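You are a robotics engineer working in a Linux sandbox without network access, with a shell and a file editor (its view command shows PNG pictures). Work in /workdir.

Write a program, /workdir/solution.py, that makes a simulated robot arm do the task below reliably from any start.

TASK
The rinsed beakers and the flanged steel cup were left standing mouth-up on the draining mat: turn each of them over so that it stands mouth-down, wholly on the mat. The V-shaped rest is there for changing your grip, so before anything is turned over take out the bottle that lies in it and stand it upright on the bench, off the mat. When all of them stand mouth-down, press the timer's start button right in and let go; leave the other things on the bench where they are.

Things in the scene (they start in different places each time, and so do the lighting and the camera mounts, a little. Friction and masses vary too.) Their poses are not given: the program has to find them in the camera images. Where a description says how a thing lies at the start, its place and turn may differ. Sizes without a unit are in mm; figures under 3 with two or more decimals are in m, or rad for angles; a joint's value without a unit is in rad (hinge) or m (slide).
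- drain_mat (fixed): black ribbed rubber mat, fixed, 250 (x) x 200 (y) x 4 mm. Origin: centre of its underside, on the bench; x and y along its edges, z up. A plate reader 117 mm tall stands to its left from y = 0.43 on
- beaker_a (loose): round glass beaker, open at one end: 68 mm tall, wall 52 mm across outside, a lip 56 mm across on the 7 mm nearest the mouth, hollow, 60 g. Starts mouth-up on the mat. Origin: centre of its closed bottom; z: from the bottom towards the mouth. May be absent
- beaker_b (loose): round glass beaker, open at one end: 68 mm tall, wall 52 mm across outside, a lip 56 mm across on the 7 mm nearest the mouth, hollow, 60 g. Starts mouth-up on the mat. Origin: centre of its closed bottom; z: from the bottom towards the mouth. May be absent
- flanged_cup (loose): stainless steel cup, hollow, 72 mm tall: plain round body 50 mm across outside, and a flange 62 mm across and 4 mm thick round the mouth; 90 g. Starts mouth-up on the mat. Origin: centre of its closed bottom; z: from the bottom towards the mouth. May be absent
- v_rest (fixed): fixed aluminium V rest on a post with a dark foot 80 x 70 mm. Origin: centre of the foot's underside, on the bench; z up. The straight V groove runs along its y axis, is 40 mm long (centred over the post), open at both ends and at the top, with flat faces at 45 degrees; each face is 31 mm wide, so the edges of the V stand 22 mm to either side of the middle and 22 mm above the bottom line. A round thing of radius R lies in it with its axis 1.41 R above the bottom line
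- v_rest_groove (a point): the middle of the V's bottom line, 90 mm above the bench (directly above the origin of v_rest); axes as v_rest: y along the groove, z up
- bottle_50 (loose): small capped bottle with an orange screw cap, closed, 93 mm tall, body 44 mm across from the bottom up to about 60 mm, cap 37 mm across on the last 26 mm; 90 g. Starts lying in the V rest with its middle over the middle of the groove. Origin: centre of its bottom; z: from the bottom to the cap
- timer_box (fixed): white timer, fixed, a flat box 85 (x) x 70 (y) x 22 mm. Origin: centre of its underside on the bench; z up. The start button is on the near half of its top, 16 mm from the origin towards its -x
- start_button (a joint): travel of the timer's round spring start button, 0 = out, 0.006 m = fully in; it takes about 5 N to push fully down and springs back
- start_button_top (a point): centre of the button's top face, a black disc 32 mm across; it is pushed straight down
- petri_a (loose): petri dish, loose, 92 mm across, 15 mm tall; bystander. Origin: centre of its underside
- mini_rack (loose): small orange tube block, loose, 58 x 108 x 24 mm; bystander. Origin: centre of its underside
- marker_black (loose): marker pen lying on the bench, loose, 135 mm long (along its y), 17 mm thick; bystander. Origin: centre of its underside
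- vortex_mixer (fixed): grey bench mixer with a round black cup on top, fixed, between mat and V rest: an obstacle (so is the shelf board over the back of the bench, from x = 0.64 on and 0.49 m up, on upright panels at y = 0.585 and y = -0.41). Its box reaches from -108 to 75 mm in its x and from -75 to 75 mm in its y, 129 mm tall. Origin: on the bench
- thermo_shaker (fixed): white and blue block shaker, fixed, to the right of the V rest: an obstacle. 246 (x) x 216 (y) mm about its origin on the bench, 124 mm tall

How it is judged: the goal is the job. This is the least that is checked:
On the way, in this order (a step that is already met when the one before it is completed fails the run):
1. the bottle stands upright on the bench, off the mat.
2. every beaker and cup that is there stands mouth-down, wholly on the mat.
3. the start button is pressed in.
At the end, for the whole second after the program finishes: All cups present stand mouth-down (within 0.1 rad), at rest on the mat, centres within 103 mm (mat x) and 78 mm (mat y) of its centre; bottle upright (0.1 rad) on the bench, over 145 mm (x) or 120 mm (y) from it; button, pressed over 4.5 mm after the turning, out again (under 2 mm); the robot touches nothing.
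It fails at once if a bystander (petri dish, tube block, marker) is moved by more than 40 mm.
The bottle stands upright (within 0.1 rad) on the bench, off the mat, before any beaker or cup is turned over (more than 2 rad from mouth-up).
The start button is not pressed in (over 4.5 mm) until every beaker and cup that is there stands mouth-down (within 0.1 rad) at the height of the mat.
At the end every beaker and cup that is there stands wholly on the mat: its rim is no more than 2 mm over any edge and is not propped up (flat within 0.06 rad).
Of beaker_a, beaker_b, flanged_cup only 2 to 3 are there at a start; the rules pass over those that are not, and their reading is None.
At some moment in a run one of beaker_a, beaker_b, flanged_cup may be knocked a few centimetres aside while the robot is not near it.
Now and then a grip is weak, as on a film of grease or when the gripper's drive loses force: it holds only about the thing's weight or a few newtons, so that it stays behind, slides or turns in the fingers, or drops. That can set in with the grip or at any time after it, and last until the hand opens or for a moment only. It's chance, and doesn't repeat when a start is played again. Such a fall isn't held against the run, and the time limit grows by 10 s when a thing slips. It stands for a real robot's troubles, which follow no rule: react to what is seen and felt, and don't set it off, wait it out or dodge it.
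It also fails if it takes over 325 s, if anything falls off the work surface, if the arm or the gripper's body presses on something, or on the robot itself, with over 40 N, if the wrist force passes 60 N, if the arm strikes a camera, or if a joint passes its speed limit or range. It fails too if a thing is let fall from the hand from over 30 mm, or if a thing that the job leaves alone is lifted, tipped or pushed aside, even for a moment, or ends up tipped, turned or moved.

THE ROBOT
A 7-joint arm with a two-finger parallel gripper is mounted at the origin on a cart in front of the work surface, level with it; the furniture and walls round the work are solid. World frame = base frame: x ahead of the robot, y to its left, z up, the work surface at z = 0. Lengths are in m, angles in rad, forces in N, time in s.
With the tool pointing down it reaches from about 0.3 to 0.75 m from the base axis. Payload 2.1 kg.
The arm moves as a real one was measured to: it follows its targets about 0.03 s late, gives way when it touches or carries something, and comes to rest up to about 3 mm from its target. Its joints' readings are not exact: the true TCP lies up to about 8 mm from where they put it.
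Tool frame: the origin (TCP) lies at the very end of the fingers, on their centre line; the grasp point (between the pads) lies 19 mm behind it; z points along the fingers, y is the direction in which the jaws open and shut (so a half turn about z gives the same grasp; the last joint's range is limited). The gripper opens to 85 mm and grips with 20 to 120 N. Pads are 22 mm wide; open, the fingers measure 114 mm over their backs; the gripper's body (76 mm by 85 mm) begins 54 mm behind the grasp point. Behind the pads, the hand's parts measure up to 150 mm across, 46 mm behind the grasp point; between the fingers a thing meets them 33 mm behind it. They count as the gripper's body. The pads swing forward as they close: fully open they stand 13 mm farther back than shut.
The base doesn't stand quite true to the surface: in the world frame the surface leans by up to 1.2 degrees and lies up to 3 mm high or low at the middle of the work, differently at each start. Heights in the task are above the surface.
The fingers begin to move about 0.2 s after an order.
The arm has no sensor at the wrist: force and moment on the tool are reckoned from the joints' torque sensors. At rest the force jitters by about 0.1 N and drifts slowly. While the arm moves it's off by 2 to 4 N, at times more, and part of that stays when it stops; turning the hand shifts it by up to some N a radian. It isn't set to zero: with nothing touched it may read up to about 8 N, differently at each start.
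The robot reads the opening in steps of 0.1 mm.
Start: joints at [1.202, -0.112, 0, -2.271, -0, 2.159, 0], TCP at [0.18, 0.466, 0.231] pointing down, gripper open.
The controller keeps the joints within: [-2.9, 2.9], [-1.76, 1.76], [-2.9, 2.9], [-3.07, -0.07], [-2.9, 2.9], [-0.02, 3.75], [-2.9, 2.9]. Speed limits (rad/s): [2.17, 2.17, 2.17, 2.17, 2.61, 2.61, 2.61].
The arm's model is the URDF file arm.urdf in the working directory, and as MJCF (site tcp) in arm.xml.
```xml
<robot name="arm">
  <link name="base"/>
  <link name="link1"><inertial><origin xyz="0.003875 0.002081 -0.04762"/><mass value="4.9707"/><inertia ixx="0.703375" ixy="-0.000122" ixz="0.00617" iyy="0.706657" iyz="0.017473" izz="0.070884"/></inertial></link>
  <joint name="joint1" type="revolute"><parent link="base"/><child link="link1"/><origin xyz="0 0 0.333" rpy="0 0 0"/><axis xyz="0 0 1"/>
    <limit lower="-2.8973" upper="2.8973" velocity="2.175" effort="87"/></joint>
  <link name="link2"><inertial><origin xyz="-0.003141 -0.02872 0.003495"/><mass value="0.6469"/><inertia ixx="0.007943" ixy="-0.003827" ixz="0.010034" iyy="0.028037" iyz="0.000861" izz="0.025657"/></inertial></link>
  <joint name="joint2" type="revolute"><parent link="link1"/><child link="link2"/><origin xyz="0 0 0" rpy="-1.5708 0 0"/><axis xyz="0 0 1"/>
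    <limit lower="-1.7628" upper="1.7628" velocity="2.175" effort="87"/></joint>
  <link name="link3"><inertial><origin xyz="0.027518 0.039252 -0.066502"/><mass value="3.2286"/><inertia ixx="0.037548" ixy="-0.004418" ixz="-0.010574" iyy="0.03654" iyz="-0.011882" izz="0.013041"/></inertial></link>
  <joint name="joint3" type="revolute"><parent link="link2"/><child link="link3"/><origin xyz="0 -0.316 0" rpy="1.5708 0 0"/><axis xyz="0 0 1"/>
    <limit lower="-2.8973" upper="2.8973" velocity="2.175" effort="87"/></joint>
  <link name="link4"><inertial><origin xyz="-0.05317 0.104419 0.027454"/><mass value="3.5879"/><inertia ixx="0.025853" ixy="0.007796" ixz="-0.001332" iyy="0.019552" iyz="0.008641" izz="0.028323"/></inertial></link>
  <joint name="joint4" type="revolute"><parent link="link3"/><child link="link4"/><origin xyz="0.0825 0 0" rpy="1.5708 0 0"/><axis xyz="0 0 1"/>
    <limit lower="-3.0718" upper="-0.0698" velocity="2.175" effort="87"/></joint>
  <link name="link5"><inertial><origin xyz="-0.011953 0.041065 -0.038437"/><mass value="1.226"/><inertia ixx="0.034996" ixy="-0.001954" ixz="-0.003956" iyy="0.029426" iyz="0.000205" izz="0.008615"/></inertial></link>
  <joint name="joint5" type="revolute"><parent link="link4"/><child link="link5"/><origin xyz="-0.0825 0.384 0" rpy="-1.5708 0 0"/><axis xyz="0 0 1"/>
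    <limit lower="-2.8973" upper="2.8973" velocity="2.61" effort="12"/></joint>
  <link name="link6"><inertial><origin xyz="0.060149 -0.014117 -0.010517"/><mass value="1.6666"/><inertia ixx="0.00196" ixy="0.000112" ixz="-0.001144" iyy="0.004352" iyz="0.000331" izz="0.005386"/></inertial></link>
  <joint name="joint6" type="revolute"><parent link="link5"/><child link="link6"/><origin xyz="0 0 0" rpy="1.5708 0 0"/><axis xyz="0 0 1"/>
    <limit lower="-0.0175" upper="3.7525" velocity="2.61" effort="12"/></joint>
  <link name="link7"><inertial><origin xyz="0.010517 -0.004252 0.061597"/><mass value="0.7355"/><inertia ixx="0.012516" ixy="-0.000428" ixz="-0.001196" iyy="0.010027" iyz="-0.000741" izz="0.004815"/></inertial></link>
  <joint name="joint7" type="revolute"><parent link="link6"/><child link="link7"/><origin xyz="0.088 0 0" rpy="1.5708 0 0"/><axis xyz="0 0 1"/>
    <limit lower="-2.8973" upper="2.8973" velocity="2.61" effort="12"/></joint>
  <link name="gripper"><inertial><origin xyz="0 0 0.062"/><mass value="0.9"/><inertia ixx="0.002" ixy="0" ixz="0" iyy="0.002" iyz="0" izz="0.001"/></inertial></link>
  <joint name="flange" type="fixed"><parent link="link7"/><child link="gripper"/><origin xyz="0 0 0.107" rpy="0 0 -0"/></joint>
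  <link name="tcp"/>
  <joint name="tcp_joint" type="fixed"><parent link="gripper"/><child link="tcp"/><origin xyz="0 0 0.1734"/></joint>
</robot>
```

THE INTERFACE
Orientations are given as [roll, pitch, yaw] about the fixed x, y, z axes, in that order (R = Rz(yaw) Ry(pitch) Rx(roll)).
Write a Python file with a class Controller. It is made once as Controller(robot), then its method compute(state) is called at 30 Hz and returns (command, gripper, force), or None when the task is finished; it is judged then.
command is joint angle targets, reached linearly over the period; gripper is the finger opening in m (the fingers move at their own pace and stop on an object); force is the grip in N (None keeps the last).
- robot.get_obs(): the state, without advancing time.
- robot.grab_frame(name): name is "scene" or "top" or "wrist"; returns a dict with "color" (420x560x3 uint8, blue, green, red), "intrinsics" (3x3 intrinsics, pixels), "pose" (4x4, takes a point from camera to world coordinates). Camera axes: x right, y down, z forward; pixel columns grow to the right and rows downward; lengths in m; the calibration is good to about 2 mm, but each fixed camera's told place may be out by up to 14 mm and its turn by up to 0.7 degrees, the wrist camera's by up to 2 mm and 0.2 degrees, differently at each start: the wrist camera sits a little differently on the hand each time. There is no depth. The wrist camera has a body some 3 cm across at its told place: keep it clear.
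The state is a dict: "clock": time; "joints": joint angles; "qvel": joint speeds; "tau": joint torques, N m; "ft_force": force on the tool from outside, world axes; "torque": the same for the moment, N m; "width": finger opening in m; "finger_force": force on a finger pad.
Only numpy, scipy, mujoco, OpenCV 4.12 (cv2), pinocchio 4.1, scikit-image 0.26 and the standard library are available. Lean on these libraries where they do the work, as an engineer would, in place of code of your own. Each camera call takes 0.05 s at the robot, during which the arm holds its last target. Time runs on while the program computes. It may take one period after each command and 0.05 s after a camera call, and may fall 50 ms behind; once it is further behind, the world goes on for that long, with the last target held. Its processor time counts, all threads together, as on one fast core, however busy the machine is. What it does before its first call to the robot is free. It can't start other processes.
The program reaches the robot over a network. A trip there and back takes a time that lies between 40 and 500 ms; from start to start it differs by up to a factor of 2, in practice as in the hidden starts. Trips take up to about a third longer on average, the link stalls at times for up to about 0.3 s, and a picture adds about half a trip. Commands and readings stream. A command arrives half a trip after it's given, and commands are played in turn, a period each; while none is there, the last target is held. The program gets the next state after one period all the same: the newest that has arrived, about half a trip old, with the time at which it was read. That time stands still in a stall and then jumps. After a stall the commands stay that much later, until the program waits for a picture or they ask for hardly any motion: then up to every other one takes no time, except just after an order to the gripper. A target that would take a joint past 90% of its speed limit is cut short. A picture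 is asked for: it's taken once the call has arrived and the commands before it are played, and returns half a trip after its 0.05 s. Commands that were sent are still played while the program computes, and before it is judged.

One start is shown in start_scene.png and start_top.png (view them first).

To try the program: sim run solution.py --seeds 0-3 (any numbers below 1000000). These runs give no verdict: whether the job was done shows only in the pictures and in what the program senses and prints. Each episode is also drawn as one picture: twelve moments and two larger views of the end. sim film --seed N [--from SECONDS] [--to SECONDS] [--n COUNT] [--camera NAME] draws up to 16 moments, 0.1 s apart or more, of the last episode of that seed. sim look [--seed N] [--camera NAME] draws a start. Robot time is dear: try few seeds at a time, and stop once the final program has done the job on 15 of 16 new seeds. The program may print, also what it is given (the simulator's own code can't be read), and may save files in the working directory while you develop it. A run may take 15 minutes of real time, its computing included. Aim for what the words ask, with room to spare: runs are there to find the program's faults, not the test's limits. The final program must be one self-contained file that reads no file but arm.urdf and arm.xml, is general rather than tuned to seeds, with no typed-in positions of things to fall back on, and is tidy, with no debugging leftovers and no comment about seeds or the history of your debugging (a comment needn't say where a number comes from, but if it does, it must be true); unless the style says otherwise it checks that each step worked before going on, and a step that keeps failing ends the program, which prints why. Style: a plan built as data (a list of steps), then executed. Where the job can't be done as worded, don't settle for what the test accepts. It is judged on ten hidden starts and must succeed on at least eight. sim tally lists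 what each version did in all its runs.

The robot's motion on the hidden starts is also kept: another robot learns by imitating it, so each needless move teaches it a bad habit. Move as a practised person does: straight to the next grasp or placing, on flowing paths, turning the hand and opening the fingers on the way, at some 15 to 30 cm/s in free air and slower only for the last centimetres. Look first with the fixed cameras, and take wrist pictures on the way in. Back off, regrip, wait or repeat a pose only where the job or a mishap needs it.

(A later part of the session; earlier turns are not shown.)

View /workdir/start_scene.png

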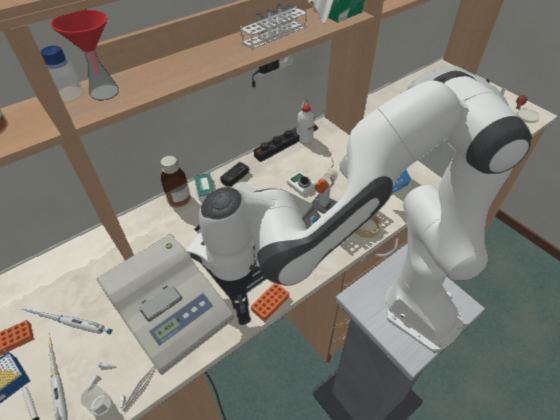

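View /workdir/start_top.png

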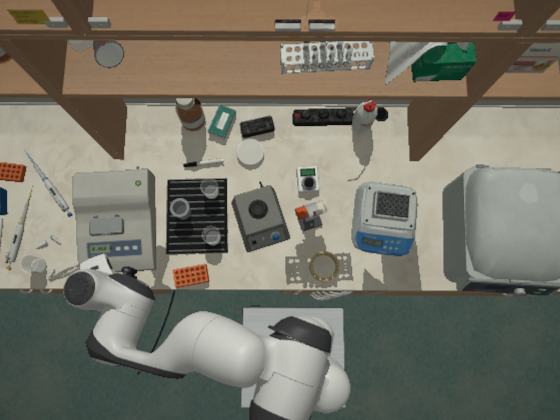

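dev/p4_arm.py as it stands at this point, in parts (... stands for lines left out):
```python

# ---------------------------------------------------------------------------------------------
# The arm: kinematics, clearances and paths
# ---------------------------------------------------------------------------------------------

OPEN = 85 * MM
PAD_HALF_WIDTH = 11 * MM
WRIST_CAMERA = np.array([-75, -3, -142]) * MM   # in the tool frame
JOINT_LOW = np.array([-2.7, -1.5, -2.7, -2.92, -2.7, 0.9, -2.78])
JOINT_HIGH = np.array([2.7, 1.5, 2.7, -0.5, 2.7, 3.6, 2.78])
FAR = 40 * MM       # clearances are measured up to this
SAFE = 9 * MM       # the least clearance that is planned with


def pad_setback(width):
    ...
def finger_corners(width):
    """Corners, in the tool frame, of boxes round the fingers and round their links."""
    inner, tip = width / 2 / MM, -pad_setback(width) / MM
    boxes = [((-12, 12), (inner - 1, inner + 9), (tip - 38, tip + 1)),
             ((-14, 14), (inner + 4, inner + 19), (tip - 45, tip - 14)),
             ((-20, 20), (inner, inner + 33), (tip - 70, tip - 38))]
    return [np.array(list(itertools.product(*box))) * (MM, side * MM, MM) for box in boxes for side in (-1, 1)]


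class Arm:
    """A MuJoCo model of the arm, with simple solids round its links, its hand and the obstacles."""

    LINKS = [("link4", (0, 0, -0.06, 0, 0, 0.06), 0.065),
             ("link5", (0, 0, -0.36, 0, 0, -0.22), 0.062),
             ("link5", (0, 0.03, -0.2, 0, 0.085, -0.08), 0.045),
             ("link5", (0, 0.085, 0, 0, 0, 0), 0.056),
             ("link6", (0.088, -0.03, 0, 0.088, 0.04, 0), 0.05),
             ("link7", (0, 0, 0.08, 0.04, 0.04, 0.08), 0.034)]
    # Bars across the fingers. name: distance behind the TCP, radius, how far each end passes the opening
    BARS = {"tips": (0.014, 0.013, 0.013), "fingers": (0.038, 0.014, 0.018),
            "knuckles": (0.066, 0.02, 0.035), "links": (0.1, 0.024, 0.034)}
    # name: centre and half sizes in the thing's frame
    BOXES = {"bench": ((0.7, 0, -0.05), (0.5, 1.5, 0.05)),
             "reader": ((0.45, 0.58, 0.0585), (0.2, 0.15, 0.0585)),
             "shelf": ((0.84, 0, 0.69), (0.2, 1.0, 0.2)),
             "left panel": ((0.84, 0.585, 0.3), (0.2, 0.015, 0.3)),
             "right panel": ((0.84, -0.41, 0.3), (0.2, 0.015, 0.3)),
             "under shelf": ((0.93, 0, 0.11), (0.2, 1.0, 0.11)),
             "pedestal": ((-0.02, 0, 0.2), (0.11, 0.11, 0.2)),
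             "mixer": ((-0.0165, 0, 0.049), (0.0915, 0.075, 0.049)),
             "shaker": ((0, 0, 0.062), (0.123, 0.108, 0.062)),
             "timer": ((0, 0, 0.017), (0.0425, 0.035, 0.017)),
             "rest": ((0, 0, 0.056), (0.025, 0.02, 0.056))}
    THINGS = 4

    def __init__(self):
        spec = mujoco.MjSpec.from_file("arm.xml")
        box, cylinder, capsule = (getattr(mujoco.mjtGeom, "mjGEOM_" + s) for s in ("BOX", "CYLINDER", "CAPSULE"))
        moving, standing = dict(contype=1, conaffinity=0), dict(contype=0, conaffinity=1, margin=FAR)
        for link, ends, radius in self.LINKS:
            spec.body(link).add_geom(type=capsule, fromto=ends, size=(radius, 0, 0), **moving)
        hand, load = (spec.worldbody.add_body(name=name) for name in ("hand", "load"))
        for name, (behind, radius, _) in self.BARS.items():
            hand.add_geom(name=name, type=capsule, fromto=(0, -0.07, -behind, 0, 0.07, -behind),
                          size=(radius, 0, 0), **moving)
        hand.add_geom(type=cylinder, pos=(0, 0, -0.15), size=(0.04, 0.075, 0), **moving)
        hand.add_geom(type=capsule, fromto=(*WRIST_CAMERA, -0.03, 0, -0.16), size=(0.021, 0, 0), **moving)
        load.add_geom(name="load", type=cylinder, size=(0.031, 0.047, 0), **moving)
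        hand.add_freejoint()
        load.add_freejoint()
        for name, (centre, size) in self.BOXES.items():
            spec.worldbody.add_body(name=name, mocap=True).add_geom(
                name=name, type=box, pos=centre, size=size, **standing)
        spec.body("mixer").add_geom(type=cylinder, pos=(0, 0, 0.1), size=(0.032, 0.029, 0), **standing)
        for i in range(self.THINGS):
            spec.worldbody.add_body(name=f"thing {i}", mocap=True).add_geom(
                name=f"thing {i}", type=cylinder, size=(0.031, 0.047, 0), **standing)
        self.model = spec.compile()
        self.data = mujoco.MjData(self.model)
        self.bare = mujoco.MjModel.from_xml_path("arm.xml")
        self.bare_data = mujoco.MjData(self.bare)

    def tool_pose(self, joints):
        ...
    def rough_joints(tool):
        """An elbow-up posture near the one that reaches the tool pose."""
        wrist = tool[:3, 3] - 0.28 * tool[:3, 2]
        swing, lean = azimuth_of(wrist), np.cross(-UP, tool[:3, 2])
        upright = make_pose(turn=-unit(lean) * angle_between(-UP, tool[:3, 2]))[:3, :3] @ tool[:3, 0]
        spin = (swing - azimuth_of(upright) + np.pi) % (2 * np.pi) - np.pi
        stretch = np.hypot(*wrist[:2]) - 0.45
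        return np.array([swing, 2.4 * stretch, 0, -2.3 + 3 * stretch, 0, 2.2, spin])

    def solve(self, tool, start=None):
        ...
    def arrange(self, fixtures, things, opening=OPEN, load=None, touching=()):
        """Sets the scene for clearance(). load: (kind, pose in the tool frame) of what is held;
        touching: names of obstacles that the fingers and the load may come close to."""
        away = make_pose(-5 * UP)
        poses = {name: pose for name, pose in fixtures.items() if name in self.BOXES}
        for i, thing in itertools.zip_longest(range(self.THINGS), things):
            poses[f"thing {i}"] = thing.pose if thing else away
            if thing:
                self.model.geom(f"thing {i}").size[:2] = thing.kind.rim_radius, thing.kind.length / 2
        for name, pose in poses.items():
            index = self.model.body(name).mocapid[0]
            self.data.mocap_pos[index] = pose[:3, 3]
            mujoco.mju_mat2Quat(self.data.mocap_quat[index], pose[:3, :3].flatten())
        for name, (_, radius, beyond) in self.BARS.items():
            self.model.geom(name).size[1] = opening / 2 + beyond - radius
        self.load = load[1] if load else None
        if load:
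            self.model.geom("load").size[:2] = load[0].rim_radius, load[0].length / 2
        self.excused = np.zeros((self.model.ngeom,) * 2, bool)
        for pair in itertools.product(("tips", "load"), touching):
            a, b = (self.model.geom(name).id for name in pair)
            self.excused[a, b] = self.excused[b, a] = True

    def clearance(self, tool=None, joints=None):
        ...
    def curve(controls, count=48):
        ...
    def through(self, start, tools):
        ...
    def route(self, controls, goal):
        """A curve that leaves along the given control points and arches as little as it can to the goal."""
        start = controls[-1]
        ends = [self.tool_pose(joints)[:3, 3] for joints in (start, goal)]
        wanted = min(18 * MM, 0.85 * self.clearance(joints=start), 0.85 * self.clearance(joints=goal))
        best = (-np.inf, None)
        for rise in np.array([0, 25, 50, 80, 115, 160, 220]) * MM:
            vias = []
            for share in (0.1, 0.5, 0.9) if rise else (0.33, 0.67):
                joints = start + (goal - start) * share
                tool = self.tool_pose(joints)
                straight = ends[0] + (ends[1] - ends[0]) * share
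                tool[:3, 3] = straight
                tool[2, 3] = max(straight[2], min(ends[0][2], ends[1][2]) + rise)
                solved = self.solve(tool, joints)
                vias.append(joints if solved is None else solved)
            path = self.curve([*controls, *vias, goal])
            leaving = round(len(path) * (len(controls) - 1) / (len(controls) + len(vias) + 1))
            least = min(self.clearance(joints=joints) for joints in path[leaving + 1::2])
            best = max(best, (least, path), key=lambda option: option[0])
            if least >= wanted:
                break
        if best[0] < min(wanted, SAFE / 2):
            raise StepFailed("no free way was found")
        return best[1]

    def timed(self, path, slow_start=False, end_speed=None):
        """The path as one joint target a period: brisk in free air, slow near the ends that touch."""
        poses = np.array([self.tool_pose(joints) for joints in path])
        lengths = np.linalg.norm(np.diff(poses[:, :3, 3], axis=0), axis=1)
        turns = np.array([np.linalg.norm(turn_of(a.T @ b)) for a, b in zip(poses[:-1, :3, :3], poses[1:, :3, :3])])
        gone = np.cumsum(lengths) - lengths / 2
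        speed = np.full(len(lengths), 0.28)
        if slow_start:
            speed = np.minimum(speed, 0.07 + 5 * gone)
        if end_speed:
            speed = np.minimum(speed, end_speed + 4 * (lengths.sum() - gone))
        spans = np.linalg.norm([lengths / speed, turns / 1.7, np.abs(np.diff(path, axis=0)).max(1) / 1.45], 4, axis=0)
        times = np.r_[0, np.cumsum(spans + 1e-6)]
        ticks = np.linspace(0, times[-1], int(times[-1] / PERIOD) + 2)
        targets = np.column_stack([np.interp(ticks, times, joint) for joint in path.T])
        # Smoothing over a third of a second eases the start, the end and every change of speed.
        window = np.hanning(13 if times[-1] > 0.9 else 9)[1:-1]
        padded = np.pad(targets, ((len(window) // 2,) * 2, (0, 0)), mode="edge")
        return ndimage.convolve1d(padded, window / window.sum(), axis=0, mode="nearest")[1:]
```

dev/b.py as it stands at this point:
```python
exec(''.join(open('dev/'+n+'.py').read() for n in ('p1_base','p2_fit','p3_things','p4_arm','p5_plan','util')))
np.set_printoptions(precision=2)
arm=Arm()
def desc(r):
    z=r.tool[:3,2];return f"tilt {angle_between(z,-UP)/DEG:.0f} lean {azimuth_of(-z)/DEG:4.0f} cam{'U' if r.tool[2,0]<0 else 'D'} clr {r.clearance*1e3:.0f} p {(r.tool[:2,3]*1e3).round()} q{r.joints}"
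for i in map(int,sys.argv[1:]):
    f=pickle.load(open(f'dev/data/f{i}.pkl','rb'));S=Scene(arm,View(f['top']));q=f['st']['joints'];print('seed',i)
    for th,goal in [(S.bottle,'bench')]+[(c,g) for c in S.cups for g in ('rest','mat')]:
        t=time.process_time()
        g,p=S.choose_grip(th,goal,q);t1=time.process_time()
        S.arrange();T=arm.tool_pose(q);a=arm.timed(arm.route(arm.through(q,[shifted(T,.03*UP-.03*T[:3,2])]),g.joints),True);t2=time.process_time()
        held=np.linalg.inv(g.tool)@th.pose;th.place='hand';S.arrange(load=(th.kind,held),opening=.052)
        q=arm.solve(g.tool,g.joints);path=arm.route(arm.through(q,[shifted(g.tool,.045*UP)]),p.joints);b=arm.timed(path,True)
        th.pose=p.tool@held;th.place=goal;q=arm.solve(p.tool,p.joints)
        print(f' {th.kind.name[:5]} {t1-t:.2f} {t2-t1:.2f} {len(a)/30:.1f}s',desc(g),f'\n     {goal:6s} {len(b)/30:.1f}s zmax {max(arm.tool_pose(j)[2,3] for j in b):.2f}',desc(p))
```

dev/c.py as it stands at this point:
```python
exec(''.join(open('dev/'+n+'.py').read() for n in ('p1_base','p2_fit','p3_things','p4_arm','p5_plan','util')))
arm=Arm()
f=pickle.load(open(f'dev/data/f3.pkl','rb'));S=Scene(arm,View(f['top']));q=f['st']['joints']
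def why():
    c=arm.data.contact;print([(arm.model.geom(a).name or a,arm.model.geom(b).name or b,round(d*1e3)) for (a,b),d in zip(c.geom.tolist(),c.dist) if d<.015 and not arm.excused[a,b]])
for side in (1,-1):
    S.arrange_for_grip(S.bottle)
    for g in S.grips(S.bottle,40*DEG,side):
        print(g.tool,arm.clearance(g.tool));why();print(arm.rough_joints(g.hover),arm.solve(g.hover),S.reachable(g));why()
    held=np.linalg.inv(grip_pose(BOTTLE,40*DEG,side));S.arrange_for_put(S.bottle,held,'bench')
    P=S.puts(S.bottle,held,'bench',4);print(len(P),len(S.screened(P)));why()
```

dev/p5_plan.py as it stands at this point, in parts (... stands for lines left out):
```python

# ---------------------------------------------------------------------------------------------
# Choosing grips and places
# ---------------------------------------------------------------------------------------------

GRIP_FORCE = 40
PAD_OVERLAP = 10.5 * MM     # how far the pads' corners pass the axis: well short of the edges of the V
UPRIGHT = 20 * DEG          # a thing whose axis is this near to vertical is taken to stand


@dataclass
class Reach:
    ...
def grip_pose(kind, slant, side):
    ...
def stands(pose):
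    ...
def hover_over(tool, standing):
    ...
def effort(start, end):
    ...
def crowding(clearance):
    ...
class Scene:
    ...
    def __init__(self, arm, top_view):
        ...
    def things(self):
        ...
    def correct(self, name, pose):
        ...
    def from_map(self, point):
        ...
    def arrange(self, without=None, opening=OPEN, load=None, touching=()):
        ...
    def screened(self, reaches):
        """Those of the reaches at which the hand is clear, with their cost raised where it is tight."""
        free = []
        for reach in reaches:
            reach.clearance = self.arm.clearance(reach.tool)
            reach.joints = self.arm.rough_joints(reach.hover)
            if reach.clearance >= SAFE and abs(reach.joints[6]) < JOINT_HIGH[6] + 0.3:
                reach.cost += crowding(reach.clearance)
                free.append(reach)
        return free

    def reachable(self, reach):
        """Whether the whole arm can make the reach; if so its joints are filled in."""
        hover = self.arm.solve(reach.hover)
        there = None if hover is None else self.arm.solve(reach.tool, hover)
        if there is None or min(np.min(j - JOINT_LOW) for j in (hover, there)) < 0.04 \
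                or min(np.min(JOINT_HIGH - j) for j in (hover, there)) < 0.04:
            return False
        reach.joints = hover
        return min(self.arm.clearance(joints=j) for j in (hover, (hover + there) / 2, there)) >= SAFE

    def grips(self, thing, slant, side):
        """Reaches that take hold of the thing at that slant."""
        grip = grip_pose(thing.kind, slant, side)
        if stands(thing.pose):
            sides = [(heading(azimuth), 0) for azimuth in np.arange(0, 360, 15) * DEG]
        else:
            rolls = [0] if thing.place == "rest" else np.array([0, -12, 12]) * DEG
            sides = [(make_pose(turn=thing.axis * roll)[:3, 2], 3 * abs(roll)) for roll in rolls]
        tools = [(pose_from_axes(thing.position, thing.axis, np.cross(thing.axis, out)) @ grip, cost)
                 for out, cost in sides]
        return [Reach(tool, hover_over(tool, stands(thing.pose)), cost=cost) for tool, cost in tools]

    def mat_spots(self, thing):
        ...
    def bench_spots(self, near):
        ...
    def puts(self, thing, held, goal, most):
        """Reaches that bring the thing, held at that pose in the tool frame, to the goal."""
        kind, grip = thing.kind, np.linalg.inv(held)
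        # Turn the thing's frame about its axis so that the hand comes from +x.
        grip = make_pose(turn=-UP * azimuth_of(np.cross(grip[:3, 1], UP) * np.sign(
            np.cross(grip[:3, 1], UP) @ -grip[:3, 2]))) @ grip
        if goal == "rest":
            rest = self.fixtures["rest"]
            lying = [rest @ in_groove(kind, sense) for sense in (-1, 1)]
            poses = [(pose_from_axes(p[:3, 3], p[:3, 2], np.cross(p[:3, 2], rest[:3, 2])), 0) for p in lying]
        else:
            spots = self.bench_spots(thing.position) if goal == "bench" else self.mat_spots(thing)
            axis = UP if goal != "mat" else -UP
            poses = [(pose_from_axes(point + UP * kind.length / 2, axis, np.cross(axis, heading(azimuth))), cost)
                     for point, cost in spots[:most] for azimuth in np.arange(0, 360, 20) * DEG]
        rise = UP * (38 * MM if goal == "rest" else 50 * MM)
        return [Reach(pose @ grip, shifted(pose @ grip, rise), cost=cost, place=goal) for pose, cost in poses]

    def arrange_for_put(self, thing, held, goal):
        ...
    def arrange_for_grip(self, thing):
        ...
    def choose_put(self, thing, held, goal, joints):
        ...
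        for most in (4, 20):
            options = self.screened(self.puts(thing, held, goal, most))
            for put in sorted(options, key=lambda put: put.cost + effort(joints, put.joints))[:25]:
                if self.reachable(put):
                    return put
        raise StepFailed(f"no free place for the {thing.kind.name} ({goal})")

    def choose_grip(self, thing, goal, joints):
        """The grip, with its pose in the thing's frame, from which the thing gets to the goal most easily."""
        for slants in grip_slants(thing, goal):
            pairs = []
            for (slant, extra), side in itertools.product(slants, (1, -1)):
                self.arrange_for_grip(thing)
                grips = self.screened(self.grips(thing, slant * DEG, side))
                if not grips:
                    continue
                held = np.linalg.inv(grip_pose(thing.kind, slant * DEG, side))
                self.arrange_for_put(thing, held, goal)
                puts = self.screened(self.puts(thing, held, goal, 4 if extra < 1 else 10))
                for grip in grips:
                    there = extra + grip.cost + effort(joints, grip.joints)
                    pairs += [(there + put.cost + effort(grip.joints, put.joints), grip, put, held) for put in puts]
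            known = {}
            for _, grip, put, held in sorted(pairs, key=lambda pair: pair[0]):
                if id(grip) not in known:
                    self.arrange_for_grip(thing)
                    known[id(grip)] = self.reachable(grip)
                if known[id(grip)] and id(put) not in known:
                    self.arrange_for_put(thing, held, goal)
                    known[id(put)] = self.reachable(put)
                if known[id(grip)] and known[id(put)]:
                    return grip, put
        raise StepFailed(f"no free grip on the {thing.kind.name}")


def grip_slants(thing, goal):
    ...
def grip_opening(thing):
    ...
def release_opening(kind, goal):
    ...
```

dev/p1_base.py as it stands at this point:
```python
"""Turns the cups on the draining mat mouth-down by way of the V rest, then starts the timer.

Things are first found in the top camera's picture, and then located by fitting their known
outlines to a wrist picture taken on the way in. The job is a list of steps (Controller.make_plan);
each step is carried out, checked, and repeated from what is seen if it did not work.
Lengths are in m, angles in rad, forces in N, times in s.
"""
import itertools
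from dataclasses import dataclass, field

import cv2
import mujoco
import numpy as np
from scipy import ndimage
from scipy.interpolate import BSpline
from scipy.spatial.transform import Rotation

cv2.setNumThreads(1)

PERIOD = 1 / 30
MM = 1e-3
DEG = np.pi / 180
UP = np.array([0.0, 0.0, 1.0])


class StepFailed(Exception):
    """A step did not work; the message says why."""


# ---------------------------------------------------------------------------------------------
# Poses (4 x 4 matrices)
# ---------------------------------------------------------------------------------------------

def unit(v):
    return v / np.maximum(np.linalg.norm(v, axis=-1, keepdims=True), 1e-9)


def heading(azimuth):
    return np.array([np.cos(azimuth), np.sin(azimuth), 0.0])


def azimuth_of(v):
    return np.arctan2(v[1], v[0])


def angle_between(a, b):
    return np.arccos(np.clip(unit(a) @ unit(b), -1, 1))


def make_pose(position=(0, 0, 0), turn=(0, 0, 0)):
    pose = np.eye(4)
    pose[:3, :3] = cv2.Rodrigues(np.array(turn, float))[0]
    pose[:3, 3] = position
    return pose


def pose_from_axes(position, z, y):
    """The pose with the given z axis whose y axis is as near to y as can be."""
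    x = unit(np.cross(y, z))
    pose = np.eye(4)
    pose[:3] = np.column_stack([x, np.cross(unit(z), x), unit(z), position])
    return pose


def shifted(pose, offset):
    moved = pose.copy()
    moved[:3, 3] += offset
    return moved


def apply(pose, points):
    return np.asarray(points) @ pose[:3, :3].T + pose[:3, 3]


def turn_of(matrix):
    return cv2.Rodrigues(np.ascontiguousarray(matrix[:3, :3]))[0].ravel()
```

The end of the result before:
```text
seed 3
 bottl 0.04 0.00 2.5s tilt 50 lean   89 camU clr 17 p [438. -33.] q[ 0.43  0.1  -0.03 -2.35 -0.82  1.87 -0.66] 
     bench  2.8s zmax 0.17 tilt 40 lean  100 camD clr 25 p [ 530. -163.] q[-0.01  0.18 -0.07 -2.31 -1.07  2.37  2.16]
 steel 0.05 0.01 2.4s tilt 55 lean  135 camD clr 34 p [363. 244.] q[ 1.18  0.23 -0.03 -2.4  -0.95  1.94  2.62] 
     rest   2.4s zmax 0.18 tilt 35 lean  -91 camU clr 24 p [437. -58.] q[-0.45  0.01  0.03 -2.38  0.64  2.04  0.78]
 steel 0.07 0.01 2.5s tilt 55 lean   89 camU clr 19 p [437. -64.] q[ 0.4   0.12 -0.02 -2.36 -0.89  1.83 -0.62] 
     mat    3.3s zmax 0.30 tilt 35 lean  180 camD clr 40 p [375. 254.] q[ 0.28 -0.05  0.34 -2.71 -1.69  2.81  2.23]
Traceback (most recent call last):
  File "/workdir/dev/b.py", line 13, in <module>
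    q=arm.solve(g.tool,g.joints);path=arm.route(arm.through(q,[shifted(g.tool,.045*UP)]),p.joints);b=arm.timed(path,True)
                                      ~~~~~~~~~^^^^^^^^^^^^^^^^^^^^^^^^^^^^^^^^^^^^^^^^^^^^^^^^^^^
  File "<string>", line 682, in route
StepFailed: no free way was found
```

```bash
cd /workdir; python3 - <<'E'
s=open('dev/p4_arm.py').read()
s=s.replace('''             "reader":''','''             "low things": ((0.7, 0, 0), (0.5, 1.5, 0.026)),
             "reader":''')
s=s.replace('''        for pair in itertools.product(("tips", "load"), touching):
''','''        for pair in [*itertools.product(("tips", "load"), (*touching, "low things")), ("fingers", "low things")]:
''')
open('dev/p4_arm.py','w').write(s)
s=open('dev/b.py').read()
s=s.replace("for i in map","""def why():
    c=arm.data.contact;return [(arm.model.geom(a).name or a,arm.model.geom(b).name or b,round(d*1e3)) for (a,b),d in zip(c.geom.tolist(),c.dist) if d<.015 and not arm.excused[a,b]]
_r=arm.route
def route(c,g):
    try: return _r(c,g)
    except StepFailed:
        for j in (c[0],c[-1],g): print('FAIL',j,arm.tool_pose(j)[:3,3],arm.clearance(joints=j),why())
        raise
arm.route=route
for i in map""")
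open('dev/b.py','w').write(s)
E
OMP_NUM_THREADS=1 python3 dev/b.py 3 5 9
```

```text
seed 3
 bottl 0.02 0.00 2.5s tilt 50 lean   89 camU clr 17 p [438. -33.] q[ 0.43  0.1  -0.03 -2.35 -0.82  1.87 -0.66] 
     bench  2.8s zmax 0.17 tilt 40 lean  100 camD clr 25 p [ 530. -163.] q[-0.01  0.18 -0.07 -2.31 -1.07  2.37  2.16]
 steel 0.03 0.01 2.4s tilt 47 lean  135 camD clr 26 p [362. 245.] q[ 1.11  0.14 -0.04 -2.46 -0.91  2.07  2.54] 
     rest   3.1s zmax 0.19 tilt 43 lean   89 camU clr 22 p [437. -71.] q[ 0.23 -0.01 -0.03 -2.47 -0.85  2.06 -0.78]
 steel 0.02 0.01 2.5s tilt 55 lean  -91 camU clr 19 p [437. -61.] q[-0.65  0.25  0.02 -2.18  0.75  1.7   0.58] 
     mat    3.2s zmax 0.30 tilt 35 lean  180 camD clr 40 p [375. 254.] q[ 0.28 -0.05  0.34 -2.71 -1.69  2.81  2.23]
FAIL [ 0.34  0.76  0.07 -1.65  0.59  1.8   0.6 ] [0.44 0.35 0.03] 0.004001487621136092 [(10, 'thing 2', 11), ('load', 'bench', 4), ('load', 'bench', 4), ('load', 'bench', 4), ('load', 'bench', 4), ('load', 'bench', 4)]
FAIL [ 0.33  0.68  0.07 -1.67  0.59  1.74  0.63] [0.44 0.35 0.08] 0.04 []
FAIL [ 0.24 -0.01 -0.03 -2.46 -0.85  2.05  2.37] [ 0.44 -0.07  0.16] 0.024769711599481582 []
Traceback (most recent call last):
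  File "/workdir/dev/b.py", line 22, in <module>
    q=arm.solve(g.tool,g.joints);path=arm.route(arm.through(q,[shifted(g.tool,.045*UP)]),p.joints);b=arm.timed(path,True)
                                      ~~~~~~~~~^^^^^^^^^^^^^^^^^^^^^^^^^^^^^^^^^^^^^^^^^^^^^^^^^^^
  File "/workdir/dev/b.py", line 10, in route
    try: return _r(c,g)
                ~~^^^^^
  File "<string>", line 683, in route
StepFailed: no free way was found
```

```bash
cd /workdir; python3 - <<'E'
s=open('dev/b.py').read()
s=s.replace("        raise\n","""        _c=arm.curve
        def cv(*a):
            p=_c(*a);cl=[arm.clearance(joints=j) for j in p];k=6+int(np.argmin(cl[6:]));arm.clearance(joints=p[k]);print(k,cl[k],arm.tool_pose(p[k])[:3,3],why());return p
        arm.curve=cv;_r(c,g)
""")
open('dev/b.py','w').write(s)
E
OMP_NUM_THREADS=1 python3 dev/b.py 3 2>&1 | tail -32 | head -12
```

```text
 steel 0.05 0.01 2.4s tilt 47 lean  135 camD clr 26 p [362. 245.] q[ 1.11  0.14 -0.04 -2.46 -0.91  2.07  2.54] 
     rest   3.1s zmax 0.19 tilt 43 lean   89 camU clr 22 p [437. -71.] q[ 0.23 -0.01 -0.03 -2.47 -0.85  2.06 -0.78]
 steel 0.05 0.01 2.5s tilt 55 lean  -91 camU clr 19 p [437. -61.] q[-0.65  0.25  0.02 -2.18  0.75  1.7   0.58] 
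     mat    3.2s zmax 0.30 tilt 35 lean  180 camD clr 40 p [375. 254.] q[ 0.28 -0.05  0.34 -2.71 -1.69  2.81  2.23]
FAIL [ 0.34  0.76  0.07 -1.65  0.59  1.8   0.6 ] [0.44 0.35 0.03] 0.004001487621136092 [(10, 'thing 2', 11), ('load', 'bench', 4), ('load', 'bench', 4), ('load', 'bench', 4), ('load', 'bench', 4), ('load', 'bench', 4)]
FAIL [ 0.33  0.68  0.07 -1.67  0.59  1.74  0.63] [0.44 0.35 0.08] 0.04 []
FAIL [ 0.24 -0.01 -0.03 -2.46 -0.85  2.05  2.37] [ 0.44 -0.07  0.16] 0.024769711599481582 []
33 -0.04688674821528186 [0.44 0.11 0.12] [('tips', 'mixer', 5), ('tips', 22, -24), ('tips', 22, -24), ('fingers', 22, -2), ('load', 'mixer', -16), ('load', 22, -47), ('load', 22, -47), ('load', 22, -47)]
32 -0.044911846784998426 [0.44 0.11 0.12] [('tips', 'mixer', 7), ('tips', 22, -24), ('fingers', 22, -3), ('fingers', 22, -3), ('load', 'mixer', -14), ('load', 22, -45), ('load', 22, -45), ('load', 22, -45)]
31 -0.03755241911925803 [0.44 0.12 0.12] [('tips', 'mixer', 13), ('tips', 22, -13), ('tips', 22, -13), ('tips', 22, -13), ('fingers', 22, 8), ('load', 'mixer', -8), ('load', 'mixer', -8), ('load', 'mixer', -8), ('load', 22, -38)]
31 -0.016122094058867026 [0.44 0.12 0.15] [('tips', 22, 6), ('tips', 22, 6), ('load', 'mixer', 15), ('load', 'mixer', 15), ('load', 'mixer', 15), ('load', 22, -16), ('load', 22, -16), ('load', 22, -16)]
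23 0.002636534472474618 [0.44 0.22 0.18] [(4, 'shelf', 3)]
```

```bash
cd /workdir; python3 - <<'E'
s=open('dev/p4_arm.py').read()
a=s.index('        for rise in np.array');b=s.index('                solved = self.solve(tool, joints)')
s=s[:a]+'''        for rise, inward in self.ARCHES:
            vias = []
            for share in (0.1, 0.5, 0.9) if rise else (0.33, 0.67):
                joints = start + (goal - start) * share
                tool = self.tool_pose(joints)
                tool[:3, 3] = ends[0] + (ends[1] - ends[0]) * share
                tool[0, 3] -= inward * np.sin(np.pi * share)
                tool[2, 3] = max(tool[2, 3], min(ends[0][2], ends[1][2]) + rise)
'''+s[b:]
s=s.replace('''    THINGS = 4
''','''    THINGS = 4
    # (rise over the lower end, bow towards the robot) of the ways to try, the shortest first
    ARCHES = sorted(itertools.product(np.array([0, 25, 50, 80, 110, 140, 190]) * MM, (0, 60 * MM, 130 * MM)),
                    key=lambda arch: arch[0] + 0.8 * arch[1])
''')
s=s.replace('''np.abs(np.diff(path, axis=0)).max(1) / 1.45], 4, axis=0)''','''np.abs(np.diff(path, axis=0) / JOINT_SPEED).max(1)],
                               4, axis=0)''').replace("turns / 1.7","turns / 2.0")
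s=s.replace("FAR = 40","JOINT_SPEED = 0.68 * np.array([2.17, 2.17, 2.17, 2.17, 2.61, 2.61, 2.61])\nFAR = 40")
open('dev/p4_arm.py','w').write(s)
s=open('dev/p5_plan.py').read()
a=s.index('    def choose_grip');
s=s[:a]+'''    def transfers(self, thing, goal, slants):
        """(cost, grip, put, the thing's pose in the tool frame) for each way to bring the thing to the goal."""
        found = []
        for (slant, extra), side in itertools.product(slants, (1, -1)):
            self.arrange_for_grip(thing)
            grips = self.screened(self.grips(thing, slant * DEG, side))
            if grips:
                held = np.linalg.inv(grip_pose(thing.kind, slant * DEG, side))
                self.arrange_for_put(thing, held, goal)
                puts = self.screened(self.puts(thing, held, goal, 4 if extra < 1 else 10))
                found += [(extra + grip.cost + put.cost + effort(grip.joints, put.joints), grip, put, held)
                          for grip in grips for put in puts]
        return found

    def regrip_costs(self, cup, sense):
        """For a cup laid in the V rest that way round: each grip, and the cost of going on from it to the mat."""
        before = cup.pose, cup.place
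        cup.pose, cup.place = self.fixtures["rest"] @ in_groove(cup.kind, sense), "rest"
        onward = sorted(self.transfers(cup, "mat", grip_slants(cup, "mat")[0]), key=lambda way: -way[0])
        cup.pose, cup.place = before
        return list({id(grip): (grip, cost) for cost, grip, _, _ in onward}.values())

    def choose_grip(self, thing, goal, joints):
        """The grip from which the thing gets to the goal, and on from there, most easily; and its put."""
        regrips = {sense: self.regrip_costs(thing, sense) for sense in (-1, 1)} if goal == "rest" else None

        def total(way):
            cost, grip, put, held = way
            if regrips:
                sense = 1 if (put.tool @ held)[:3, 2] @ self.fixtures["rest"][:3, 1] > 0 else -1
                cost += min((effort(put.joints, regrip.joints) + onward for regrip, onward in regrips[sense]),
                            default=10)
            return cost + effort(joints, grip.joints)

        for slants in grip_slants(thing, goal):
            known = {}
            for _, grip, put, held in sorted(self.transfers(thing, goal, slants), key=total):
                if id(grip) not in known:
                    self.arrange_for_grip(thing)
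                    known[id(grip)] = self.reachable(grip)
                if known[id(grip)] and id(put) not in known:
                    self.arrange_for_put(thing, held, goal)
                    known[id(put)] = self.reachable(put)
                if known[id(grip)] and known[id(put)]:
                    return grip, put
        raise StepFailed(f"no free grip on the {thing.kind.name}")


def grip_slants(thing, goal):
    """(slant in degrees, extra cost) of the grips to try: the usual ones, then those for a tight spot."""
    if thing.kind is BOTTLE:
        return [[(45, 0)], [(35, 1), (55, 1)]]
    if goal == "mat":
        return [[(143, 0)], [(133, 1), (152, 1), (123, 1)]]
    if thing.kind is STEEL_CUP:     # a steeper grip would bring the flange against the fingers' links
        return [[(53, 0)], [(62, 1), (48, 1.5)]]
    return [[(50, 0), (42, 0.3)], [(60, 1), (35, 1.5)]]


def grip_opening(thing):
    return 2 * thing.kind.rim_radius + 15 * MM


def release_opening(kind, goal):
    return 2 * (kind.radius if goal == "mat" else kind.rim_radius) + 15 * MM

'''
s=s.replace("np.arange(0, 360, 15)","np.arange(0, 360, 10)").replace("np.arange(0, 360, 20)","np.arange(0, 360, 15)")
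s=s.replace('''                reach.cost += crowding(reach.clearance)
''','''                wrist = reach.hover[:3, 3] - 0.28 * reach.hover[:3, 2]
                reach.cost += crowding(reach.clearance) + 6 * max(0, wrist[0] - 0.6)    # keep away from the shelf
''')
s=s.replace("GRIP_FORCE = 40","GRIP_FORCE = 35")
open('dev/p5_plan.py','w').write(s)
E
OMP_NUM_THREADS=1 python3 dev/b.py 3 5 9 6 2>&1 | tail -70
```

```text
seed 3
 bottl 0.08 0.01 2.5s tilt 45 lean   89 camU clr 23 p [438. -33.] q[ 0.39  0.04 -0.03 -2.38 -0.78  1.94 -0.71] 
     bench  2.3s zmax 0.15 tilt 45 lean  120 camD clr 25 p [ 582. -173.] q[-0.06  0.23 -0.1  -2.29 -1.46  2.57  2.17]
 steel 0.11 0.02 2.5s tilt 53 lean  130 camD clr 14 p [362. 244.] q[ 1.16  0.24 -0.03 -2.35 -0.88  1.92  2.61] 
     rest   2.3s zmax 0.18 tilt 37 lean  -91 camU clr 23 p [437. -57.] q[-0.47  0.03  0.03 -2.37  0.65  2.01  0.76]
FAIL [ 0.35  0.17 -0.06 -2.41 -0.95  1.97 -0.58] [ 0.44 -0.06  0.12] -0.017650870901669127 [('tips', 'rest', 5), ('tips', 'rest', 5), ('load', 'rest', -18), ('load', 'rest', -18), ('load', 'rest', -18), ('load', 'rest', -18), ('load', 'rest', -18)]
FAIL [ 0.35  0.07 -0.06 -2.41 -0.92  1.9  -0.67] [ 0.44 -0.06  0.17] 0.02735382134811485 []
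FAIL [ 0.23 -0.05  0.41 -2.71 -1.75  2.78  2.31] [0.37 0.25 0.09] 0.03630798643132131 []
31 -0.032051056464348575 [0.42 0.1  0.13] [('tips', 'mixer', 9), ('tips', 22, -5), ('tips', 22, -5), ('tips', 22, -5), ('tips', 22, -5), ('load', 'mixer', -12), ('load', 'mixer', -12), ('load', 'mixer', -12), ('load', 22, -32), ('load', 22, -32)]
31 -0.03377604337802865 [0.42 0.1  0.13] [('tips', 'mixer', 11), ('tips', 22, -3), ('load', 'mixer', -11), ('load', 'mixer', -11), ('load', 'mixer', -11), ('load', 22, -34), ('load', 22, -34), ('load', 22, -34), ('load', 22, -34)]
36 -0.023997266829906386 [0.37 0.14 0.12] [(2, 'pedestal', -24), (2, 'pedestal', -23), (3, 'pedestal', 5), ('tips', 'mixer', 9), ('load', 'mixer', -23), ('load', 'mixer', -23), ('load', 'mixer', -23)]
32 -0.02860823567518552 [0.42 0.12 0.14] [('tips', 22, 11), ('load', 'mixer', -2), ('load', 'mixer', -2), ('load', 'mixer', -2), ('load', 22, -29), ('load', 22, -29), ('load', 22, -29), ('load', 22, -29)]
35 -0.021281321102981657 [0.38 0.15 0.12] [(2, 'pedestal', -21), (2, 'pedestal', -21), (3, 'pedestal', 9), ('load', 'mixer', -19), ('load', 'mixer', -19), ('load', 'mixer', -19), ('load', 'mixer', -19), ('load', 'mixer', -19)]
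40 -0.009890135455797283 [0.4  0.2  0.16] [(2, 'pedestal', -10), (2, 'pedestal', -10)]
37 -0.028041863398705145 [0.37 0.17 0.14] [(2, 'pedestal', -28), (2, 'pedestal', -28), (3, 'pedestal', 4), ('load', 'mixer', 4)]
35 -0.03726567392100071 [0.48 0.13 0.13] [('tips', 'mixer', 8), ('tips', 22, -2), ('fingers', 22, 13), ('load', 'mixer', -17), ('load', 'mixer', -17), ('load', 'mixer', -17), ('load', 22, -37), ('load', 22, -37), ('load', 22, -37)]
42 -0.011203791027914412 [0.39 0.22 0.17] [(2, 'pedestal', -11), (2, 'pedestal', -11)]
31 -0.024368214169999687 [0.45 0.11 0.15] [('tips', 22, -1), ('tips', 22, -1), ('tips', 22, -1), ('tips', 22, -1), ('load', 'mixer', 7), ('load', 'mixer', 7), ('load', 'mixer', 7), ('load', 22, -24), ('load', 22, -24)]
32 -0.03876047419212227 [0.45 0.12 0.14] [('tips', 22, -4), ('load', 'mixer', -8), ('load', 'mixer', -8), ('load', 'mixer', -8), ('load', 22, -39)]
43 -0.007476647767601527 [0.4  0.22 0.18] [(2, 'pedestal', -7), (2, 'pedestal', -7)]
32 -0.032363399123573645 [0.44 0.12 0.14] [('tips', 22, 2), ('load', 'mixer', -1), ('load', 'mixer', -1), ('load', 'mixer', -1), ('load', 22, -32), ('load', 22, -32), ('load', 22, -32)]
43 -0.01990696591177056 [0.38 0.22 0.16] [(2, 'pedestal', -20), (2, 'pedestal', -20), (3, 'pedestal', 13)]
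32 -0.042126750555588434 [0.47 0.11 0.13] [('tips', 'mixer', 12), ('tips', 22, -14), ('tips', 22, -14), ('tips', 22, -14), ('tips', 22, -14), ('tips', 22, -14), ('fingers', 22, 5), ('load', 'mixer', -11), ('load', 'mixer', -11), ('load', 'mixer', -11), ('load', 22, -42)]
44 -0.013389527705046755 [0.38 0.23 0.16] [(2, 'pedestal', -13), (2, 'pedestal', -13)]
44 0.0013051516334628005 [0.41 0.23 0.19] [(2, 'pedestal', 1), (2, 'pedestal', 1)]
33 -0.03650497751285326 [0.47 0.12 0.13] [('tips', 'mixer', 14), ('tips', 22, -3), ('tips', 22, -3), ('fingers', 22, 14), ('load', 'mixer', -10), ('load', 'mixer', -10), ('load', 'mixer', -10), ('load', 22, -37), ('load', 22, -37), ('load', 22, -37)]
45 -0.0024932633519557865 [0.4  0.24 0.17] [(2, 'pedestal', -2), (2, 'pedestal', -2)]
33 -0.03374492596541271 [0.47 0.12 0.14] [('tips', 22, 0), ('load', 'mixer', -5), ('load', 'mixer', -5), ('load', 'mixer', -5), ('load', 22, -34), ('load', 22, -34), ('load', 22, -34)]
45 -0.004094418469707407 [0.39 0.24 0.17] [(2, 'pedestal', -4), (2, 'pedestal', -4)]
Traceback (most recent call last):
  File "/workdir/dev/b.py", line 10, in route
    try: return _r(c,g)
                ~~^^^^^
  File "<string>", line 687, in route
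StepFailed: no free way was found

During handling of the above exception, another exception occurred:

Traceback (most recent call last):
  File "/workdir/dev/b.py", line 25, in <module>
    q=arm.solve(g.tool,g.joints);path=arm.route(arm.through(q,[shifted(g.tool,.045*UP)]),p.joints);b=arm.timed(path,True)
                                      ~~~~~~~~~^^^^^^^^^^^^^^^^^^^^^^^^^^^^^^^^^^^^^^^^^^^^^^^^^^^
  File "/workdir/dev/b.py", line 16, in route
    arm.curve=cv;_r(c,g)
                 ~~^^^^^
  File "<string>", line 687, in route
StepFailed: no free way was found
```

```bash
cd /workdir; python3 - <<'E'
s=open('dev/p4_arm.py').read()
s=s.replace('''             "pedestal": ((-0.02, 0, 0.2), (0.11, 0.11, 0.2)),
''','')
s=s.replace('''        hand, load = (spec''','''        for ends in ((0, 0, -0.33, 0, 0, 0), (0, -0.06, 0, 0, 0.06, 0)):    # the column and the shoulder
            spec.body("link1").add_geom(type=capsule, fromto=ends, size=(0.075, 0, 0), **standing)
        hand, load = (spec''')
a=s.index('        wrist = tool[:3, 3] - 0.28');b=s.index('    def solve')
s=s[:a]+'''        (ax, _, zx, x), (ay, _, zy, y), (az, _, zz, _) = tool[:3].tolist()
        x, y = x - WRIST_LENGTH * zx, y - WRIST_LENGTH * zy
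        swing, stretch = math.atan2(y, x), math.hypot(x, y) - 0.45
        outward, leftward = (math.cos(swing) * zx + math.sin(swing) * zy, math.cos(swing) * zy - math.sin(swing) * zx)
        facing = math.atan2(ay + az * zy / (1.001 - zz), ax + az * zx / (1.001 - zz))   # of x, were the hand upright
        spin = (swing - facing + math.pi) % math.tau - math.pi
        return np.array([swing, 2.4 * stretch, 0, -2.3 + 3 * stretch, leftward * (1.3 + outward), 2.2 + outward, spin])

'''+s[b:]
s=s.replace("WRIST_CAMERA =","WRIST_LENGTH = 0.28     # from the TCP back to the wrist's joints\nWRIST_CAMERA =")
open('dev/p4_arm.py','w').write(s)
s=open('dev/p5_plan.py').read()
s=s.replace('''                wrist = reach.hover[:3, 3] - 0.28 * reach.hover[:3, 2]
                reach.cost += crowding(reach.clearance) + 6 * max(0, wrist[0] - 0.6)    # keep away from the shelf
''','''                x, y, _ = reach.hover[:3, 3] - WRIST_LENGTH * reach.hover[:3, 2]
                # The wrist is best kept away from the shelf and from the robot's own column.
                reach.cost += crowding(reach.clearance) + 6 * max(0, x - 0.6) + 8 * max(0, 0.36 - math.hypot(x, y))
''')
open('dev/p5_plan.py','w').write(s)
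s=open('dev/p1_base.py').read()
s=s.replace("import itertools\n","import itertools\nimport math\n")
s=s.replace('''def heading(''','''def cross(a, b):
    """The cross product of two single vectors; far quicker than numpy's."""
    return np.array([a[1] * b[2] - a[2] * b[1], a[2] * b[0] - a[0] * b[2], a[0] * b[1] - a[1] * b[0]], float)


def heading(''')
s=s.replace('''    x = unit(np.cross(y, z))
    pose = np.eye(4)
    pose[:3] = np.column_stack([x, np.cross(unit(z), x), unit(z), position])
''','''    x, z = unit(cross(y, z)), unit(np.asarray(z))
    pose = np.eye(4)
    pose[:3, 0], pose[:3, 1], pose[:3, 2], pose[:3, 3] = x, cross(z, x), z, position
''')
open('dev/p1_base.py','w').write(s)
s=open('dev/p5_plan.py').read().replace("np.cross","cross");open('dev/p5_plan.py','w').write(s)
s=open('dev/b.py').read()
a=s.index("        _c=arm.curve");b=s.index("arm.route=route")
s=s[:a]+"        raise\n"+s[b:]
s=s.replace("q{r.joints}","q{r.joints} {arm.rough_joints(r.hover)[4:]}")
open('dev/b.py','w').write(s)
E
OMP_NUM_THREADS=1 python3 dev/b.py 3 5 9 6 2>&1 | tail -70
```

```text
seed 3
 bottl 0.03 0.00 2.5s tilt 45 lean   89 camU clr 23 p [438. -33.] q[ 0.38  0.04 -0.03 -2.38 -0.78  1.94 -0.71] [-0.65  1.91 -1.14] 
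     bench  2.3s zmax 0.15 tilt 45 lean  120 camD clr 25 p [ 582. -173.] q[-0.07  0.23 -0.08 -2.29 -1.46  2.57  2.17] [-1.01  2.56  1.04]
 steel 0.04 0.01 2.5s tilt 53 lean  130 camD clr 14 p [362. 244.] q[ 1.15  0.24 -0.03 -2.35 -0.88  1.92  2.61] [-0.67  1.84  2.04] 
     rest   2.3s zmax 0.18 tilt 37 lean  -91 camU clr 23 p [437. -57.] q[-0.46  0.03  0.03 -2.37  0.66  2.01  0.76] [0.56 1.93 1.11]
 steel 0.03 0.01 2.2s tilt 53 lean   89 camU clr 20 p [437. -64.] q[ 0.38  0.1  -0.02 -2.37 -0.88  1.86 -0.65] [-0.71  1.87 -1.15] 
     mat    2.5s zmax 0.20 tilt 37 lean  165 camD clr 40 p [375. 253.] q[ 0.83 -0.02 -0.08 -2.68 -1.42  2.6   2.29] [-0.85  2.41  1.21]
 beake 0.06 0.01 1.9s tilt 42 lean  -30 camU clr 16 p [441. 347.] q[ 0.34  0.63  0.02 -1.62  0.54  1.72  0.66] [0.45 1.77 0.88] 
     rest   2.8s zmax 0.18 tilt 48 lean  -91 camD clr 16 p [437. -55.] q[-0.54  0.13  0.02 -2.3   0.75  1.85 -2.49] [ 0.6   1.83 -2.09]
 beake 0.01 0.02 2.0s tilt 53 lean   89 camU clr 20 p [437. -67.] q[ 0.38  0.09 -0.02 -2.38 -0.89  1.86 -0.65] [-0.71  1.88 -1.15] 
     mat    2.4s zmax 0.19 tilt 37 lean  -15 camD clr 28 p [442. 346.] q[ 0.46  0.63  0.02 -1.64  0.41  1.75 -2.59] [ 0.34  1.75 -2.42]
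 beake 0.05 0.01 1.9s tilt 42 lean   80 camU clr 20 p [531. 241.] q[ 0.7   0.82 -0.02 -1.28 -0.44  1.52 -0.61] [-0.35  1.69 -0.72] 
     rest   2.4s zmax 0.21 tilt 48 lean  -91 camD clr 16 p [437. -55.] q[-0.54  0.13  0.02 -2.3   0.75  1.85 -2.49] [ 0.6   1.83 -2.09]
FAIL [ 0.34  0.17 -0.06 -2.41 -0.96  1.97 -0.59] [ 0.44 -0.07  0.12] -0.0132366105774906 [('tips', 'rest', 6), ('tips', 'rest', 6), ('load', 'rest', -13), ('load', 'rest', -13), ('load', 'rest', -13)]
FAIL [ 0.35  0.06 -0.06 -2.41 -0.93  1.9  -0.67] [ 0.44 -0.07  0.17] 0.03176797114634758 []
FAIL [ 0.29  0.76  0.02 -1.41  0.32  1.6  -2.68] [0.52 0.26 0.09] 0.030158233713737298 []
Traceback (most recent call last):
  File "/workdir/dev/b.py", line 22, in <module>
    q=arm.solve(g.tool,g.joints);path=arm.route(arm.through(q,[shifted(g.tool,.045*UP)]),p.joints);b=arm.timed(path,True)
                                      ~~~~~~~~~^^^^^^^^^^^^^^^^^^^^^^^^^^^^^^^^^^^^^^^^^^^^^^^^^^^
  File "/workdir/dev/b.py", line 10, in route
    try: return _r(c,g)
                ~~^^^^^
  File "<string>", line 696, in route
StepFailed: no free way was found
```

```bash
cd /workdir; python3 - <<'E'
s=open('dev/p4_arm.py').read()
a=s.index('        (ax, _, zx, x)');b=s.index('    def solve')
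s=s[:a]+'''        x, y, z = tool[:3, 3] - WRIST_LENGTH * tool[:3, 2]
        swing, stretch = math.atan2(y, x), math.hypot(x, y) - 0.45
        pitch, elbow = 2.25 - 1.3 * stretch + 2.2 * (0.42 - z), -2.35 + 3 * stretch
        cs, ss, cp, sp = math.cos(swing), math.sin(swing), math.cos(pitch), math.sin(pitch)
        # Seen from the forearm, the wrist's three joints are the tool's z-y-z Euler angles.
        r = np.array([[cp * cs, cp * ss, -sp], [-ss, cs, 0], [sp * cs, sp * ss, cp]]) @ tool[:3, :3]
        return np.array([swing, pitch + elbow, 0, elbow, math.atan2(r[1, 2], r[0, 2]),
                         math.acos(min(1, -r[2, 2])), math.atan2(-r[2, 1], r[2, 0])])

'''+s[b:]
open('dev/p4_arm.py','w').write(s)
s=open('dev/p5_plan.py').read()
a=s.index('        hover = self.arm.solve(reach.hover)');b=s.index('    def grips')
s=s[:a]+'''        hover = self.arm.solve(reach.hover)
        if hover is None:
            return False
        there, above = (self.arm.solve(tool, hover) for tool in (reach.tool, shifted(reach.hover, 70 * MM * UP)))
        if there is None or above is None:
            return False
        if min(np.minimum(j - JOINT_LOW, JOINT_HIGH - j).min() for j in (hover, there)) < 0.05:
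            return False
        reach.joints = hover
        return all(self.arm.clearance(joints=j) >= SAFE for j in (above, hover, (hover + there) / 2, there))

'''+s[b:]
s=s.replace("JOINT_HIGH[6] + 0.3","JOINT_HIGH[6] + 0.1")
open('dev/p5_plan.py','w').write(s)
E
OMP_NUM_THREADS=1 python3 dev/b.py 3 5 9 6 2>&1 | tail -70
```

```text
seed 3
 bottl 0.04 0.01 2.5s tilt 45 lean   89 camU clr 23 p [438. -33.] q[ 0.38  0.04 -0.02 -2.38 -0.78  1.94 -0.71] [-0.73  1.85 -0.75] 
     bench  2.4s zmax 0.16 tilt 45 lean  105 camD clr 30 p [ 581. -173.] q[-0.02  0.29 -0.06 -2.19 -1.2   2.36  2.18] [-1.06  2.23  2.09]
 steel 0.07 0.02 2.5s tilt 53 lean  130 camD clr 14 p [362. 244.] q[ 1.15  0.24 -0.02 -2.35 -0.88  1.92  2.61] [-0.83  1.85  2.57] 
     rest   2.3s zmax 0.18 tilt 37 lean  -91 camU clr 23 p [437. -57.] q[-0.46  0.03  0.02 -2.37  0.66  2.01  0.76] [0.61 1.9  0.8 ]
 steel 0.03 0.01 2.2s tilt 53 lean   89 camU clr 20 p [437. -64.] q[ 0.38  0.1  -0.02 -2.37 -0.88  1.86 -0.65] [-0.84  1.79 -0.68] 
     mat    2.6s zmax 0.20 tilt 37 lean  150 camD clr 40 p [374. 252.] q[ 0.9   0.04 -0.08 -2.61 -1.14  2.44  2.33] [-0.97  2.33  2.26]
 beake 0.09 0.01 1.8s tilt 42 lean  -30 camU clr 16 p [441. 347.] q[ 0.36  0.63  0.   -1.62  0.55  1.71  0.66] [0.54 1.65 0.68] 
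     rest   2.8s zmax 0.18 tilt 48 lean  -91 camD clr 16 p [437. -55.] q[-0.53  0.13  0.02 -2.3   0.75  1.85 -2.49] [ 0.72  1.77 -2.45]
 beake 0.02 0.03 2.0s tilt 53 lean   89 camU clr 20 p [437. -67.] q[ 0.37  0.09 -0.02 -2.38 -0.89  1.86 -0.65] [-0.85  1.8  -0.69] 
     mat    2.4s zmax 0.19 tilt 37 lean  -15 camD clr 28 p [442. 346.] q[ 0.47  0.63  0.01 -1.64  0.42  1.74 -2.59] [ 0.41  1.68 -2.57]
 beake 0.11 0.01 1.9s tilt 42 lean   80 camU clr 20 p [531. 241.] q[ 0.69  0.82 -0.   -1.28 -0.45  1.51 -0.6 ] [-0.45  1.52 -0.6 ] 
     rest   2.4s zmax 0.21 tilt 48 lean  -91 camD clr 16 p [437. -55.] q[-0.53  0.13  0.02 -2.3   0.75  1.85 -2.49] [ 0.72  1.77 -2.45]
 beake 0.03 0.03 2.0s tilt 53 lean   89 camU clr 20 p [437. -67.] q[ 0.37  0.09 -0.02 -2.38 -0.89  1.86 -0.65] [-0.85  1.8  -0.69] 
     mat    2.7s zmax 0.20 tilt 37 lean  105 camD clr 22 p [524. 246.] q[ 0.69  0.52 -0.02 -1.86 -0.64  2.    2.36] [-0.61  1.88  2.32]
seed 5
 bottl 0.05 0.01 2.8s tilt 45 lean  107 camU clr 34 p [521. -81.] q[ 0.23  0.06 -0.05 -2.39 -1.06  2.21 -0.91] [-0.95  2.09 -0.97] 
     bench  2.6s zmax 0.21 tilt 45 lean  105 camD clr 28 p [651. -83.] q[ 0.14  0.46 -0.04 -1.92 -1.03  2.21  2.13] [-0.94  2.09  2.05]
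 beake 0.12 0.02 2.4s tilt 42 lean  130 camD clr 31 p [381. 260.] q[ 1.04  0.18 -0.03 -2.36 -0.82  2.09  2.46] [-0.75  1.98  2.41] 
     rest   2.5s zmax 0.18 tilt 48 lean  -73 camU clr 22 p [ 528. -102.] q[-0.48  0.54 -0.   -1.67  0.57  1.55  0.62] [0.57 1.49 0.66]
 beake 0.04 0.04 2.0s tilt 53 lean  107 camD clr 20 p [ 531. -114.] q[ 0.22  0.11 -0.05 -2.38 -1.21  2.14  2.34] [-1.11  2.04  2.28] 
     mat    2.6s zmax 0.22 tilt 37 lean   15 camU clr 24 p [375. 268.] q[ 0.53  0.48  0.   -1.87  0.16  1.72  0.19] [0.16 1.64 0.2 ]
Traceback (most recent call last):
  File "/workdir/dev/b.py", line 19, in <module>
    g,p=S.choose_grip(th,goal,q);t1=time.process_time()
        ~~~~~~~~~~~~~^^^^^^^^^^^
  File "<string>", line 970, in choose_grip
StepFailed: no free grip on the steel cup
```

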